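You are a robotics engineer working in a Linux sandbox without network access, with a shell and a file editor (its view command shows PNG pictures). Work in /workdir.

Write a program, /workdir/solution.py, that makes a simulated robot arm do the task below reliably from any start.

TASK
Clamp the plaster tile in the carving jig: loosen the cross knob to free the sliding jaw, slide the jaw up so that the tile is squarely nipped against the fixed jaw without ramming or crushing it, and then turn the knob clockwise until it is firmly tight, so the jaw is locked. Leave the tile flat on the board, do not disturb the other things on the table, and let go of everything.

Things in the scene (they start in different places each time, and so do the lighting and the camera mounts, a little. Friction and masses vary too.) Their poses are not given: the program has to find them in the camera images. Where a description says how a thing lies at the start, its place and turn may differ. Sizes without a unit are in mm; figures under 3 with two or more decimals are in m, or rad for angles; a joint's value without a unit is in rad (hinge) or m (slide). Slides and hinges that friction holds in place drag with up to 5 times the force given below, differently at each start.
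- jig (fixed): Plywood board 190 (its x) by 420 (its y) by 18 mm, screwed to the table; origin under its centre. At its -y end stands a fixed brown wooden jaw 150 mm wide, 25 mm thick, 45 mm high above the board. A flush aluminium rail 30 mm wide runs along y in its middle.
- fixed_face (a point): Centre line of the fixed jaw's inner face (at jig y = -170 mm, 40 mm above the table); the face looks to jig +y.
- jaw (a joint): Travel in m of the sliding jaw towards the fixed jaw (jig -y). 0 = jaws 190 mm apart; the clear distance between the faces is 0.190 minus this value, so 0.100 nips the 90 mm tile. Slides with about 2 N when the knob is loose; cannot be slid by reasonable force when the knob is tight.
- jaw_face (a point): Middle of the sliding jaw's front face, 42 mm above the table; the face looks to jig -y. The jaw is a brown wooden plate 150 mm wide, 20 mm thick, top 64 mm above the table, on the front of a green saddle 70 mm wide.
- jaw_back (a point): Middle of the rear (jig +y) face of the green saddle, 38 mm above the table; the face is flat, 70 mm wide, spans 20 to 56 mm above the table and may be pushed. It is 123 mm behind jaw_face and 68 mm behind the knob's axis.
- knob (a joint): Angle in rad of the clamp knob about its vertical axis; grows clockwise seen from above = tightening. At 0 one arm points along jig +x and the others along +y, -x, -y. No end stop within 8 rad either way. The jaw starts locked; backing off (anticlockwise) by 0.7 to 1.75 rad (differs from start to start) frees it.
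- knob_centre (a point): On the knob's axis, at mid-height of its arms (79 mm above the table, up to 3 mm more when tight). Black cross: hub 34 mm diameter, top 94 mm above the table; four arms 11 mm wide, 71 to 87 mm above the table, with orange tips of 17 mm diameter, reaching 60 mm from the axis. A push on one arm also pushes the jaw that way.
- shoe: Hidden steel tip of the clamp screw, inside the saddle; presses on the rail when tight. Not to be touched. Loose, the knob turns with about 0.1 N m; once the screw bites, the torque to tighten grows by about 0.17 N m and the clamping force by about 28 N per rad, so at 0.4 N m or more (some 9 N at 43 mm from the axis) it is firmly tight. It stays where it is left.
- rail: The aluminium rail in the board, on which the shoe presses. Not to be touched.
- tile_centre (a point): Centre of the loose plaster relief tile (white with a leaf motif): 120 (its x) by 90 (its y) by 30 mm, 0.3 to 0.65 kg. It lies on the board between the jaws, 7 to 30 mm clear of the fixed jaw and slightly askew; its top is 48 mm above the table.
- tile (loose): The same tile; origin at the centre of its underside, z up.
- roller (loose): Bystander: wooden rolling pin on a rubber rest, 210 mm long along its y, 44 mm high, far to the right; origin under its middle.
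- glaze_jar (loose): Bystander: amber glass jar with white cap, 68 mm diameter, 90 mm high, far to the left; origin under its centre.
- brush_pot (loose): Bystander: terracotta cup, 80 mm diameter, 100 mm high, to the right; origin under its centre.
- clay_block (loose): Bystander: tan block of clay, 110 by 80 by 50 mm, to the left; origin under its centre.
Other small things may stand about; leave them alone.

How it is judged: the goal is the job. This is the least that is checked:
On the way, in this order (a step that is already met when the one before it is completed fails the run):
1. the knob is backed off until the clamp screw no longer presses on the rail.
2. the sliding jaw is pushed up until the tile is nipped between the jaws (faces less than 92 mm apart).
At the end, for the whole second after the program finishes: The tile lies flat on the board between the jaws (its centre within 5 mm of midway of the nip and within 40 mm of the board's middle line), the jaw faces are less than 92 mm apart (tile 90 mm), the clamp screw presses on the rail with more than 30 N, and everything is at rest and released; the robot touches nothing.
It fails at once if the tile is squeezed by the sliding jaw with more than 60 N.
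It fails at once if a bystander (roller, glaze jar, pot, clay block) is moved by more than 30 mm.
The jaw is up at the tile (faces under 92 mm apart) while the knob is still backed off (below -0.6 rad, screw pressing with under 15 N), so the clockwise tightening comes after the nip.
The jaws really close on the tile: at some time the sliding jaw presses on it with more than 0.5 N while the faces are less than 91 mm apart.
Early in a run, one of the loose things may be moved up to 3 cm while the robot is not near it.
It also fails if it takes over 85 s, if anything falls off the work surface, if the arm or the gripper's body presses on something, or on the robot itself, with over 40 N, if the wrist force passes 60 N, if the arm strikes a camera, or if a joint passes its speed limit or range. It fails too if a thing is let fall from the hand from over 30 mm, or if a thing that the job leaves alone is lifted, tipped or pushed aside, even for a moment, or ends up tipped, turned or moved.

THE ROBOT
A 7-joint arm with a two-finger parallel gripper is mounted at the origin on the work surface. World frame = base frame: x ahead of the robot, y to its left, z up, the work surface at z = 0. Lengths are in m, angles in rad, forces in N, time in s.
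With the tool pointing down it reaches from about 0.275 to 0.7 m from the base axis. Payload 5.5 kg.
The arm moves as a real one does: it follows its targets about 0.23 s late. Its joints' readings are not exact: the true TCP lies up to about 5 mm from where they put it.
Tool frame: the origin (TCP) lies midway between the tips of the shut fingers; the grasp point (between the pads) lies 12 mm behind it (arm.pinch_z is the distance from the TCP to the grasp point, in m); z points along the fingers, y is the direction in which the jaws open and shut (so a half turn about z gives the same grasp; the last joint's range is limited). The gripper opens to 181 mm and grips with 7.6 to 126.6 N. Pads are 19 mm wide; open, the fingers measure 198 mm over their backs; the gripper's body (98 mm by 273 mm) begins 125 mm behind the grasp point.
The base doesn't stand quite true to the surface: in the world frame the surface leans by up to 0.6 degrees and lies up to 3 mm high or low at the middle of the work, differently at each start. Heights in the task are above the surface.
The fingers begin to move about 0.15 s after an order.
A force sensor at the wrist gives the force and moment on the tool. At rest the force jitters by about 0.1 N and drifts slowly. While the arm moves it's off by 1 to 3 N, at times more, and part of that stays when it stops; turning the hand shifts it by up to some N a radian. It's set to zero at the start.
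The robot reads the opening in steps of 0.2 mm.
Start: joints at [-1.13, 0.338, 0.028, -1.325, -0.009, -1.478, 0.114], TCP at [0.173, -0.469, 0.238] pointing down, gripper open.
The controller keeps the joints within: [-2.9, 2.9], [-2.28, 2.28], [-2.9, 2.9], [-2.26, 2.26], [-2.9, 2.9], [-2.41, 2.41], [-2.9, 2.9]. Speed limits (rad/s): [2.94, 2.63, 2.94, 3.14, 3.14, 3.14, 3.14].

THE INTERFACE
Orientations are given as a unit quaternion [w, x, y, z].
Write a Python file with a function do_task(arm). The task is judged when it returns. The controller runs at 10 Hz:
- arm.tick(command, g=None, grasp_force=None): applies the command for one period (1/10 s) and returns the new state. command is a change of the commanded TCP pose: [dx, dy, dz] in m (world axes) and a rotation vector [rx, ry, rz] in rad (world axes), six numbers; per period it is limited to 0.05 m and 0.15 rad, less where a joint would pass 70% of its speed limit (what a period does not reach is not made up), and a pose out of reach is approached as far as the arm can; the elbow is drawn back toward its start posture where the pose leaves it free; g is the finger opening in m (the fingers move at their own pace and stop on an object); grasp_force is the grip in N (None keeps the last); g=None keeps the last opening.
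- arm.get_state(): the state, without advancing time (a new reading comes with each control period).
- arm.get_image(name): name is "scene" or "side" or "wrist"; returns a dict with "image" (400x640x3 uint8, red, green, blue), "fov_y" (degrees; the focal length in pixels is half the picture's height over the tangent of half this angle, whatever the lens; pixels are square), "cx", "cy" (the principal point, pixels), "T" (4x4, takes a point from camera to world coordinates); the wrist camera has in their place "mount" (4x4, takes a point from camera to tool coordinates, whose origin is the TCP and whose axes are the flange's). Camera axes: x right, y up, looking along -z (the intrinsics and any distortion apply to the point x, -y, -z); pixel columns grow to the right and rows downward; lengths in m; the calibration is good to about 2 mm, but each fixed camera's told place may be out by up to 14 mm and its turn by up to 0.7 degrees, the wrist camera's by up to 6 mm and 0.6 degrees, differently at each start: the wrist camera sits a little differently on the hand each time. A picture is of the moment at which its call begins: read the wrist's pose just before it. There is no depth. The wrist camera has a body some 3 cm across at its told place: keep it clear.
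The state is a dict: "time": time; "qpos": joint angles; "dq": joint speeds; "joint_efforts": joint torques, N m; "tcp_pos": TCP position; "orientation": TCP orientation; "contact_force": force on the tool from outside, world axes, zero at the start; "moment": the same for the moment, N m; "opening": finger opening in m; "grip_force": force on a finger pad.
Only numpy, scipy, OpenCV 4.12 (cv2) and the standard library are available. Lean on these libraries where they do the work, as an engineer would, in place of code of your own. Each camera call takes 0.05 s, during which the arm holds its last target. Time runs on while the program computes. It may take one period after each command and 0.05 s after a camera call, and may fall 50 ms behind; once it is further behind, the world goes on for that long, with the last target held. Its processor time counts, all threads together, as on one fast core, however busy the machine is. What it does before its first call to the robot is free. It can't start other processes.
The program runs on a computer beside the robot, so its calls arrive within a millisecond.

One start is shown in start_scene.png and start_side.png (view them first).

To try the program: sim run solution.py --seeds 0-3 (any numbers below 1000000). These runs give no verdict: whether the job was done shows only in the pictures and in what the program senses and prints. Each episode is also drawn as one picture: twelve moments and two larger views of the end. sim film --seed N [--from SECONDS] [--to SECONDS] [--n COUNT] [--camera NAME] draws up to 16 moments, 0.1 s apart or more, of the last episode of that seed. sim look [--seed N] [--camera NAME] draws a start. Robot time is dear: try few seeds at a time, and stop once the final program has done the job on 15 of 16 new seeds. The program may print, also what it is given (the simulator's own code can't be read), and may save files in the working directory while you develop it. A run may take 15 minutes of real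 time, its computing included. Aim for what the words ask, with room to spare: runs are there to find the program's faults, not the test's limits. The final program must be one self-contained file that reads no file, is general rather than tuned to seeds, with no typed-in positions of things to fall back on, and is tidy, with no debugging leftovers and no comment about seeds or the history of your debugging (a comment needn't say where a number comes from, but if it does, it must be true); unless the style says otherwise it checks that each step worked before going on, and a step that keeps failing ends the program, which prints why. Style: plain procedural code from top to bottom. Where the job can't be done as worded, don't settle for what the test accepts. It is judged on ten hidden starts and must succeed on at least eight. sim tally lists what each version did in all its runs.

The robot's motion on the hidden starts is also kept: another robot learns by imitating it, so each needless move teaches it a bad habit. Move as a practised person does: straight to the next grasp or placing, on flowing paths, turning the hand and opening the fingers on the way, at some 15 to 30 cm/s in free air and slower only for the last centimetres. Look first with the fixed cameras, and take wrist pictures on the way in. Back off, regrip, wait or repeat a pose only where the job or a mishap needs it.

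View /workdir/start_scene.png

View /workdir/start_side.png

```bash
cd /workdir; ls -la; sim --help; sim run --help; sim look --help; sim film --help; nproc; python3 -c "import cv2,scipy;print(cv2.__version__,scipy.__version__)"; pip list 2>/dev/null
```

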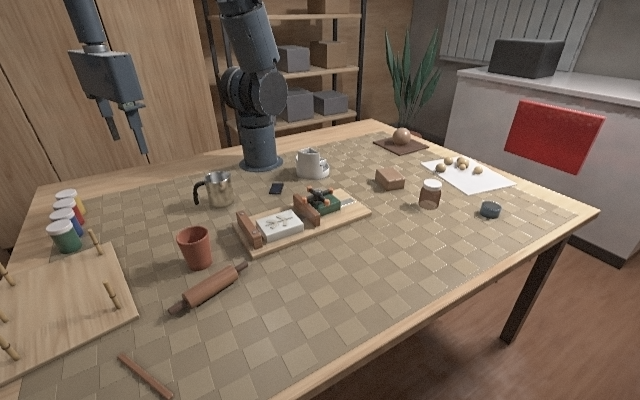

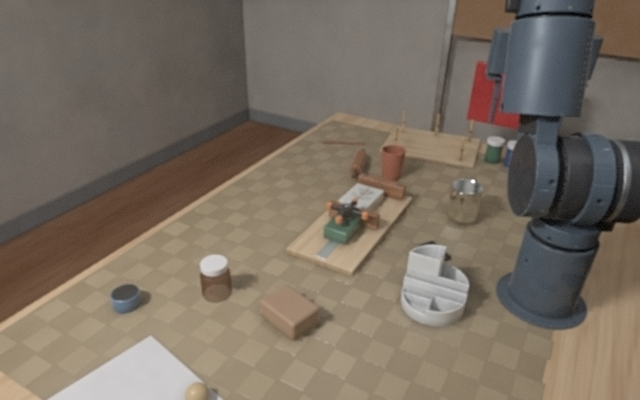

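```text
total 688
drwxr-xr-x  3 agent agent   4096 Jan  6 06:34 .
drwxr-xr-x 23 root  root    4096 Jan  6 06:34 ..
drwxr-xr-x  2 agent agent   4096 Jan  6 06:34 pics
-rw-r--r--  1 agent agent 384735 Jan  1  1970 start_scene.png
-rw-r--r--  1 agent agent 307057 Jan  1  1970 start_side.png
usage: sim [-h] {run,look,film,tally} ...

positional arguments:
  {run,look,film,tally}

options:
  -h, --help            show this help message and exit
usage: sim run [-h] [--seeds SEEDS] [--film] program

positional arguments:
  program

options:
  -h, --help     show this help message and exit
  --seeds SEEDS
  --film
usage: sim look [-h] [--seed SEED] [--camera CAMERA]

options:
  -h, --help       show this help message and exit
  --seed SEED
  --camera CAMERA
usage: sim film [-h] [--seed SEED] [--from START] [--to STOP] [--n N]
                [--camera CAMERA]

options:
  -h, --help       show this help message and exit
  --seed SEED
  --from START
  --to STOP
  --n N
  --camera CAMERA
4
4.12.0 1.16.1
```

```bash
cd /workdir; for s in 1 2 3; do sim look --seed $s; done; sim look --seed 1 --camera wrist; sim look --seed 1 --camera side; ls pics; sim tally
```

```text
picture: /workdir/pics/look_1.png
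picture: /workdir/pics/look_2.png
picture: /workdir/pics/look_3.png
picture: /workdir/pics/look_4.png
picture: /workdir/pics/look_5.png
look_1.png
look_2.png
look_3.png
look_4.png
look_5.png
no runs yet
```

```bash
cd /workdir; python3 -c "
import cv2,numpy as np
I=[cv2.imread(f'pics/look_{i}.png') for i in range(1,6)]
print([i.shape for i in I])
cv2.imwrite('m.png',np.vstack([np.hstack(I[:2]),np.hstack(I[2:4])]))"
```

View /workdir/m.png

```text
[(400, 640, 3), (400, 640, 3), (400, 640, 3), (400, 640, 3), (400, 640, 3)]
```

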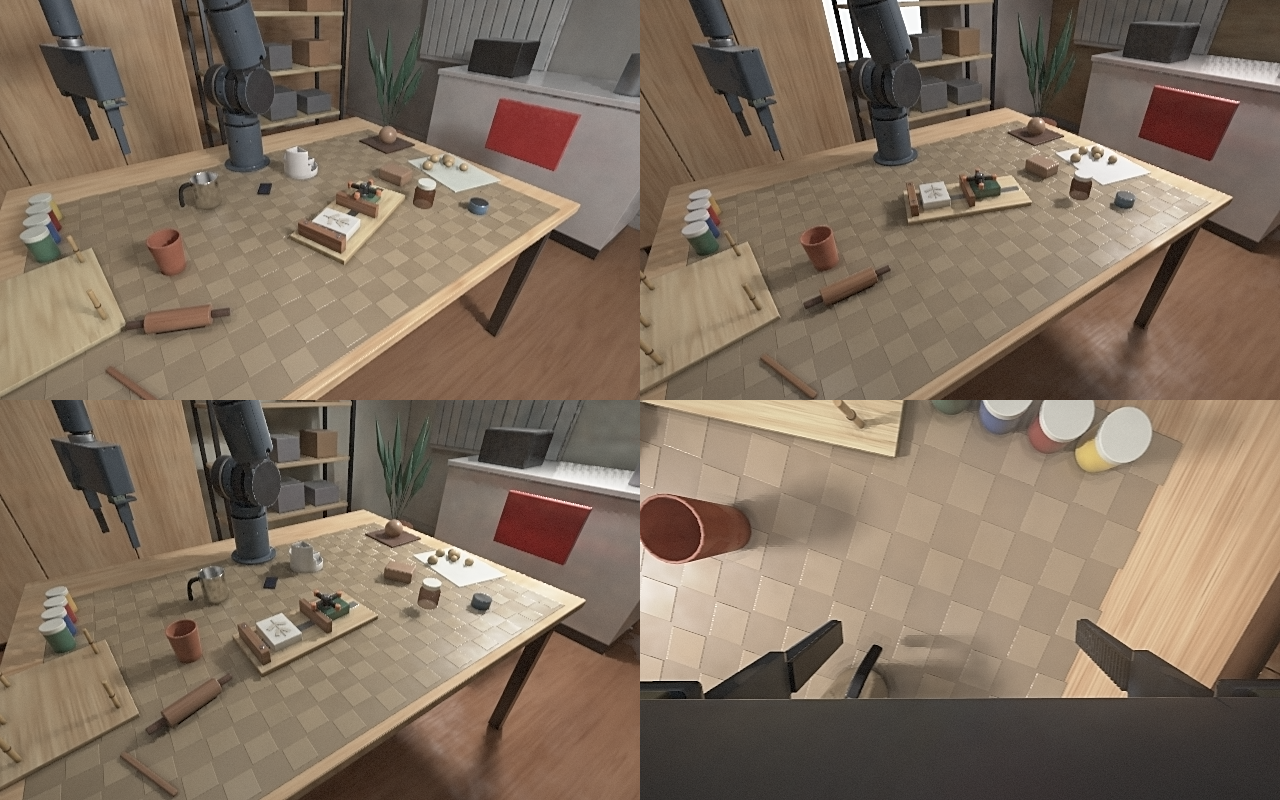

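```bash
cd /workdir; mkdir -p d; cat > probe0.py <<'E'
import numpy as np, pickle, time, os
def do_task(arm):
    s=arm.get_state()
    D={n:arm.get_image(n) for n in ("scene","side","wrist")}
    D['state']=s
    k=len([f for f in os.listdir('/workdir/d') if f.startswith('s_')])
    np.set_printoptions(precision=4,suppress=True)
    name='/workdir/d/s_%d.pkl'%(int(D['scene']['image'].astype(np.int64).sum())%100000)
    pickle.dump(D,open(name,'wb'))
    print(name)
    if k==0:
        print(s,arm.pinch_z,[a for a in dir(arm) if a[0]!='_'])
        for n in ("scene","side","wrist"): print(n,{a:b for a,b in D[n].items() if a!='image'})
E
sim run probe0.py --seeds 0-11
```

```text
seed 0: ran (1.45 s)
  peaks (forces smoothed over 0.04 s; joint_speed as a share of its limit): {'wrist_N': 0.03, 'joint_speed': 0.0}
  printed:
    /workdir/d/s_8794.pkl
seed 1: ran (1.45 s)
  peaks (forces smoothed over 0.04 s; joint_speed as a share of its limit): {'wrist_N': 0.03, 'joint_speed': 0.0}
  printed:
    /workdir/d/s_39330.pkl
    {'time': 0.0, 'qpos': array([-1.1302,  0.3387,  0.0281, -1.3255, -0.0092, -1.4785,  0.1141]), 'dq': array([-0.0021, -0.0002,  0.0024,  0.0021,  0.0013,  0.0016,  0.0009]), 'joint_efforts': array([  0.3766, -54.5688,  -3.0437,  25.7853,  -2.3157,   0.0389,
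             0.0045]), 'tcp_pos': array([ 0.1732, -0.4687,  0.2381]), 'orientation': array([-0.0003,  0.8205, -0.5716, -0.0004]), 'contact_force': array([0., 0., 0.]), 'moment': array([ 0.0027, -0.0062,  0.0018]), 'grip_force': 0.0, 'opening': 0.180873} 0.0115 ['MotionError', 'get_image', 'get_state', 'pinch_z', 'tick']
    scene {'fov_y': 65.94921387985885, 'cx': 321.517683371944, 'cy': 202.81658938414634, 'T': array([[ 0.5624, -0.4402,  0.7   ,  1.2351],
           [ 0.8268,  0.2926, -0.4803, -0.4427],
           [ 0.0066,  0.8489,  0.5285,  0.5735],
           [ 0.    ,  0.    ,  0.    ,  1.    ]])}
    side {'fov_y': 44.652320733608725, 'cx': 323.0922528868405, 'cy': 202.3996803336157, 'T': array([[-0.8955,  0.2248, -0.3842,  0.0503],
           [-0.4451, -0.4678,  0.7636,  1.0253],
           [-0.0081,  0.8547,  0.519 ,  0.7588],
           [ 0.    ,  0.    ,  0.    ,  1.    ]])}
    wrist {'fov_y': 62.64688682239933, 'cx': 318.95197554065106, 'cy': 195.48150040454175, 'mount': array([[-0.0003,  0.9742,  0.2255,  0.0816],
           [ 1.    ,  0.0004, -0.0005, -0.0047],
           [-0.0006,  0.2255, -0.9742, -0.2435],
           [ 0.    ,  0.    ,  0.    ,  1.    ]])}
seed 2: ran (1.45 s)
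  peaks (forces smoothed over 0.04 s; joint_speed as a share of its limit): {'wrist_N': 0.04, 'joint_speed': 0.0}
  printed:
    /workdir/d/s_29479.pkl
seed 3: ran (1.45 s)
  peaks (forces smoothed over 0.04 s; joint_speed as a share of its limit): {'wrist_N': 0.04, 'joint_speed': 0.0}
  printed:
    /workdir/d/s_90978.pkl
seed 4: ran (1.45 s)
  peaks (forces smoothed over 0.04 s; joint_speed as a share of its limit): {'wrist_N': 0.03, 'joint_speed': 0.0}
  printed:
    /workdir/d/s_38761.pkl
seed 5: ran (1.45 s)
  peaks (forces smoothed over 0.04 s; joint_speed as a share of its limit): {'wrist_N': 0.04, 'joint_speed': 0.0}
  printed:
    /workdir/d/s_26932.pkl
seed 6: ran (1.45 s)
  peaks (forces smoothed over 0.04 s; joint_speed as a share of its limit): {'wrist_N': 0.04, 'joint_speed': 0.0}
  printed:
    /workdir/d/s_89401.pkl
seed 7: ran (1.45 s)
  peaks (forces smoothed over 0.04 s; joint_speed as a share of its limit): {'wrist_N': 0.04, 'joint_speed': 0.0}
  printed:
    /workdir/d/s_35885.pkl
seed 8: ran (1.45 s)
  peaks (forces smoothed over 0.04 s; joint_speed as a share of its limit): {'wrist_N': 0.03, 'joint_speed': 0.0}
  printed:
    /workdir/d/s_75061.pkl
seed 9: ran (1.45 s)
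  peaks (forces smoothed over 0.04 s; joint_speed as a share of its limit): {'wrist_N': 0.04, 'joint_speed': 0.0}
  printed:
    /workdir/d/s_5620.pkl
seed 10: ran (1.45 s)
  peaks (forces smoothed over 0.04 s; joint_speed as a share of its limit): {'wrist_N': 0.03, 'joint_speed': 0.0}
  printed:
    /workdir/d/s_46030.pkl
seed 11: ran (1.45 s)
  peaks (forces smoothed over 0.04 s; joint_speed as a share of its limit): {'wrist_N': 0.04, 'joint_speed': 0.0}
  printed:
    /workdir/d/s_35938.pkl
12 run
```

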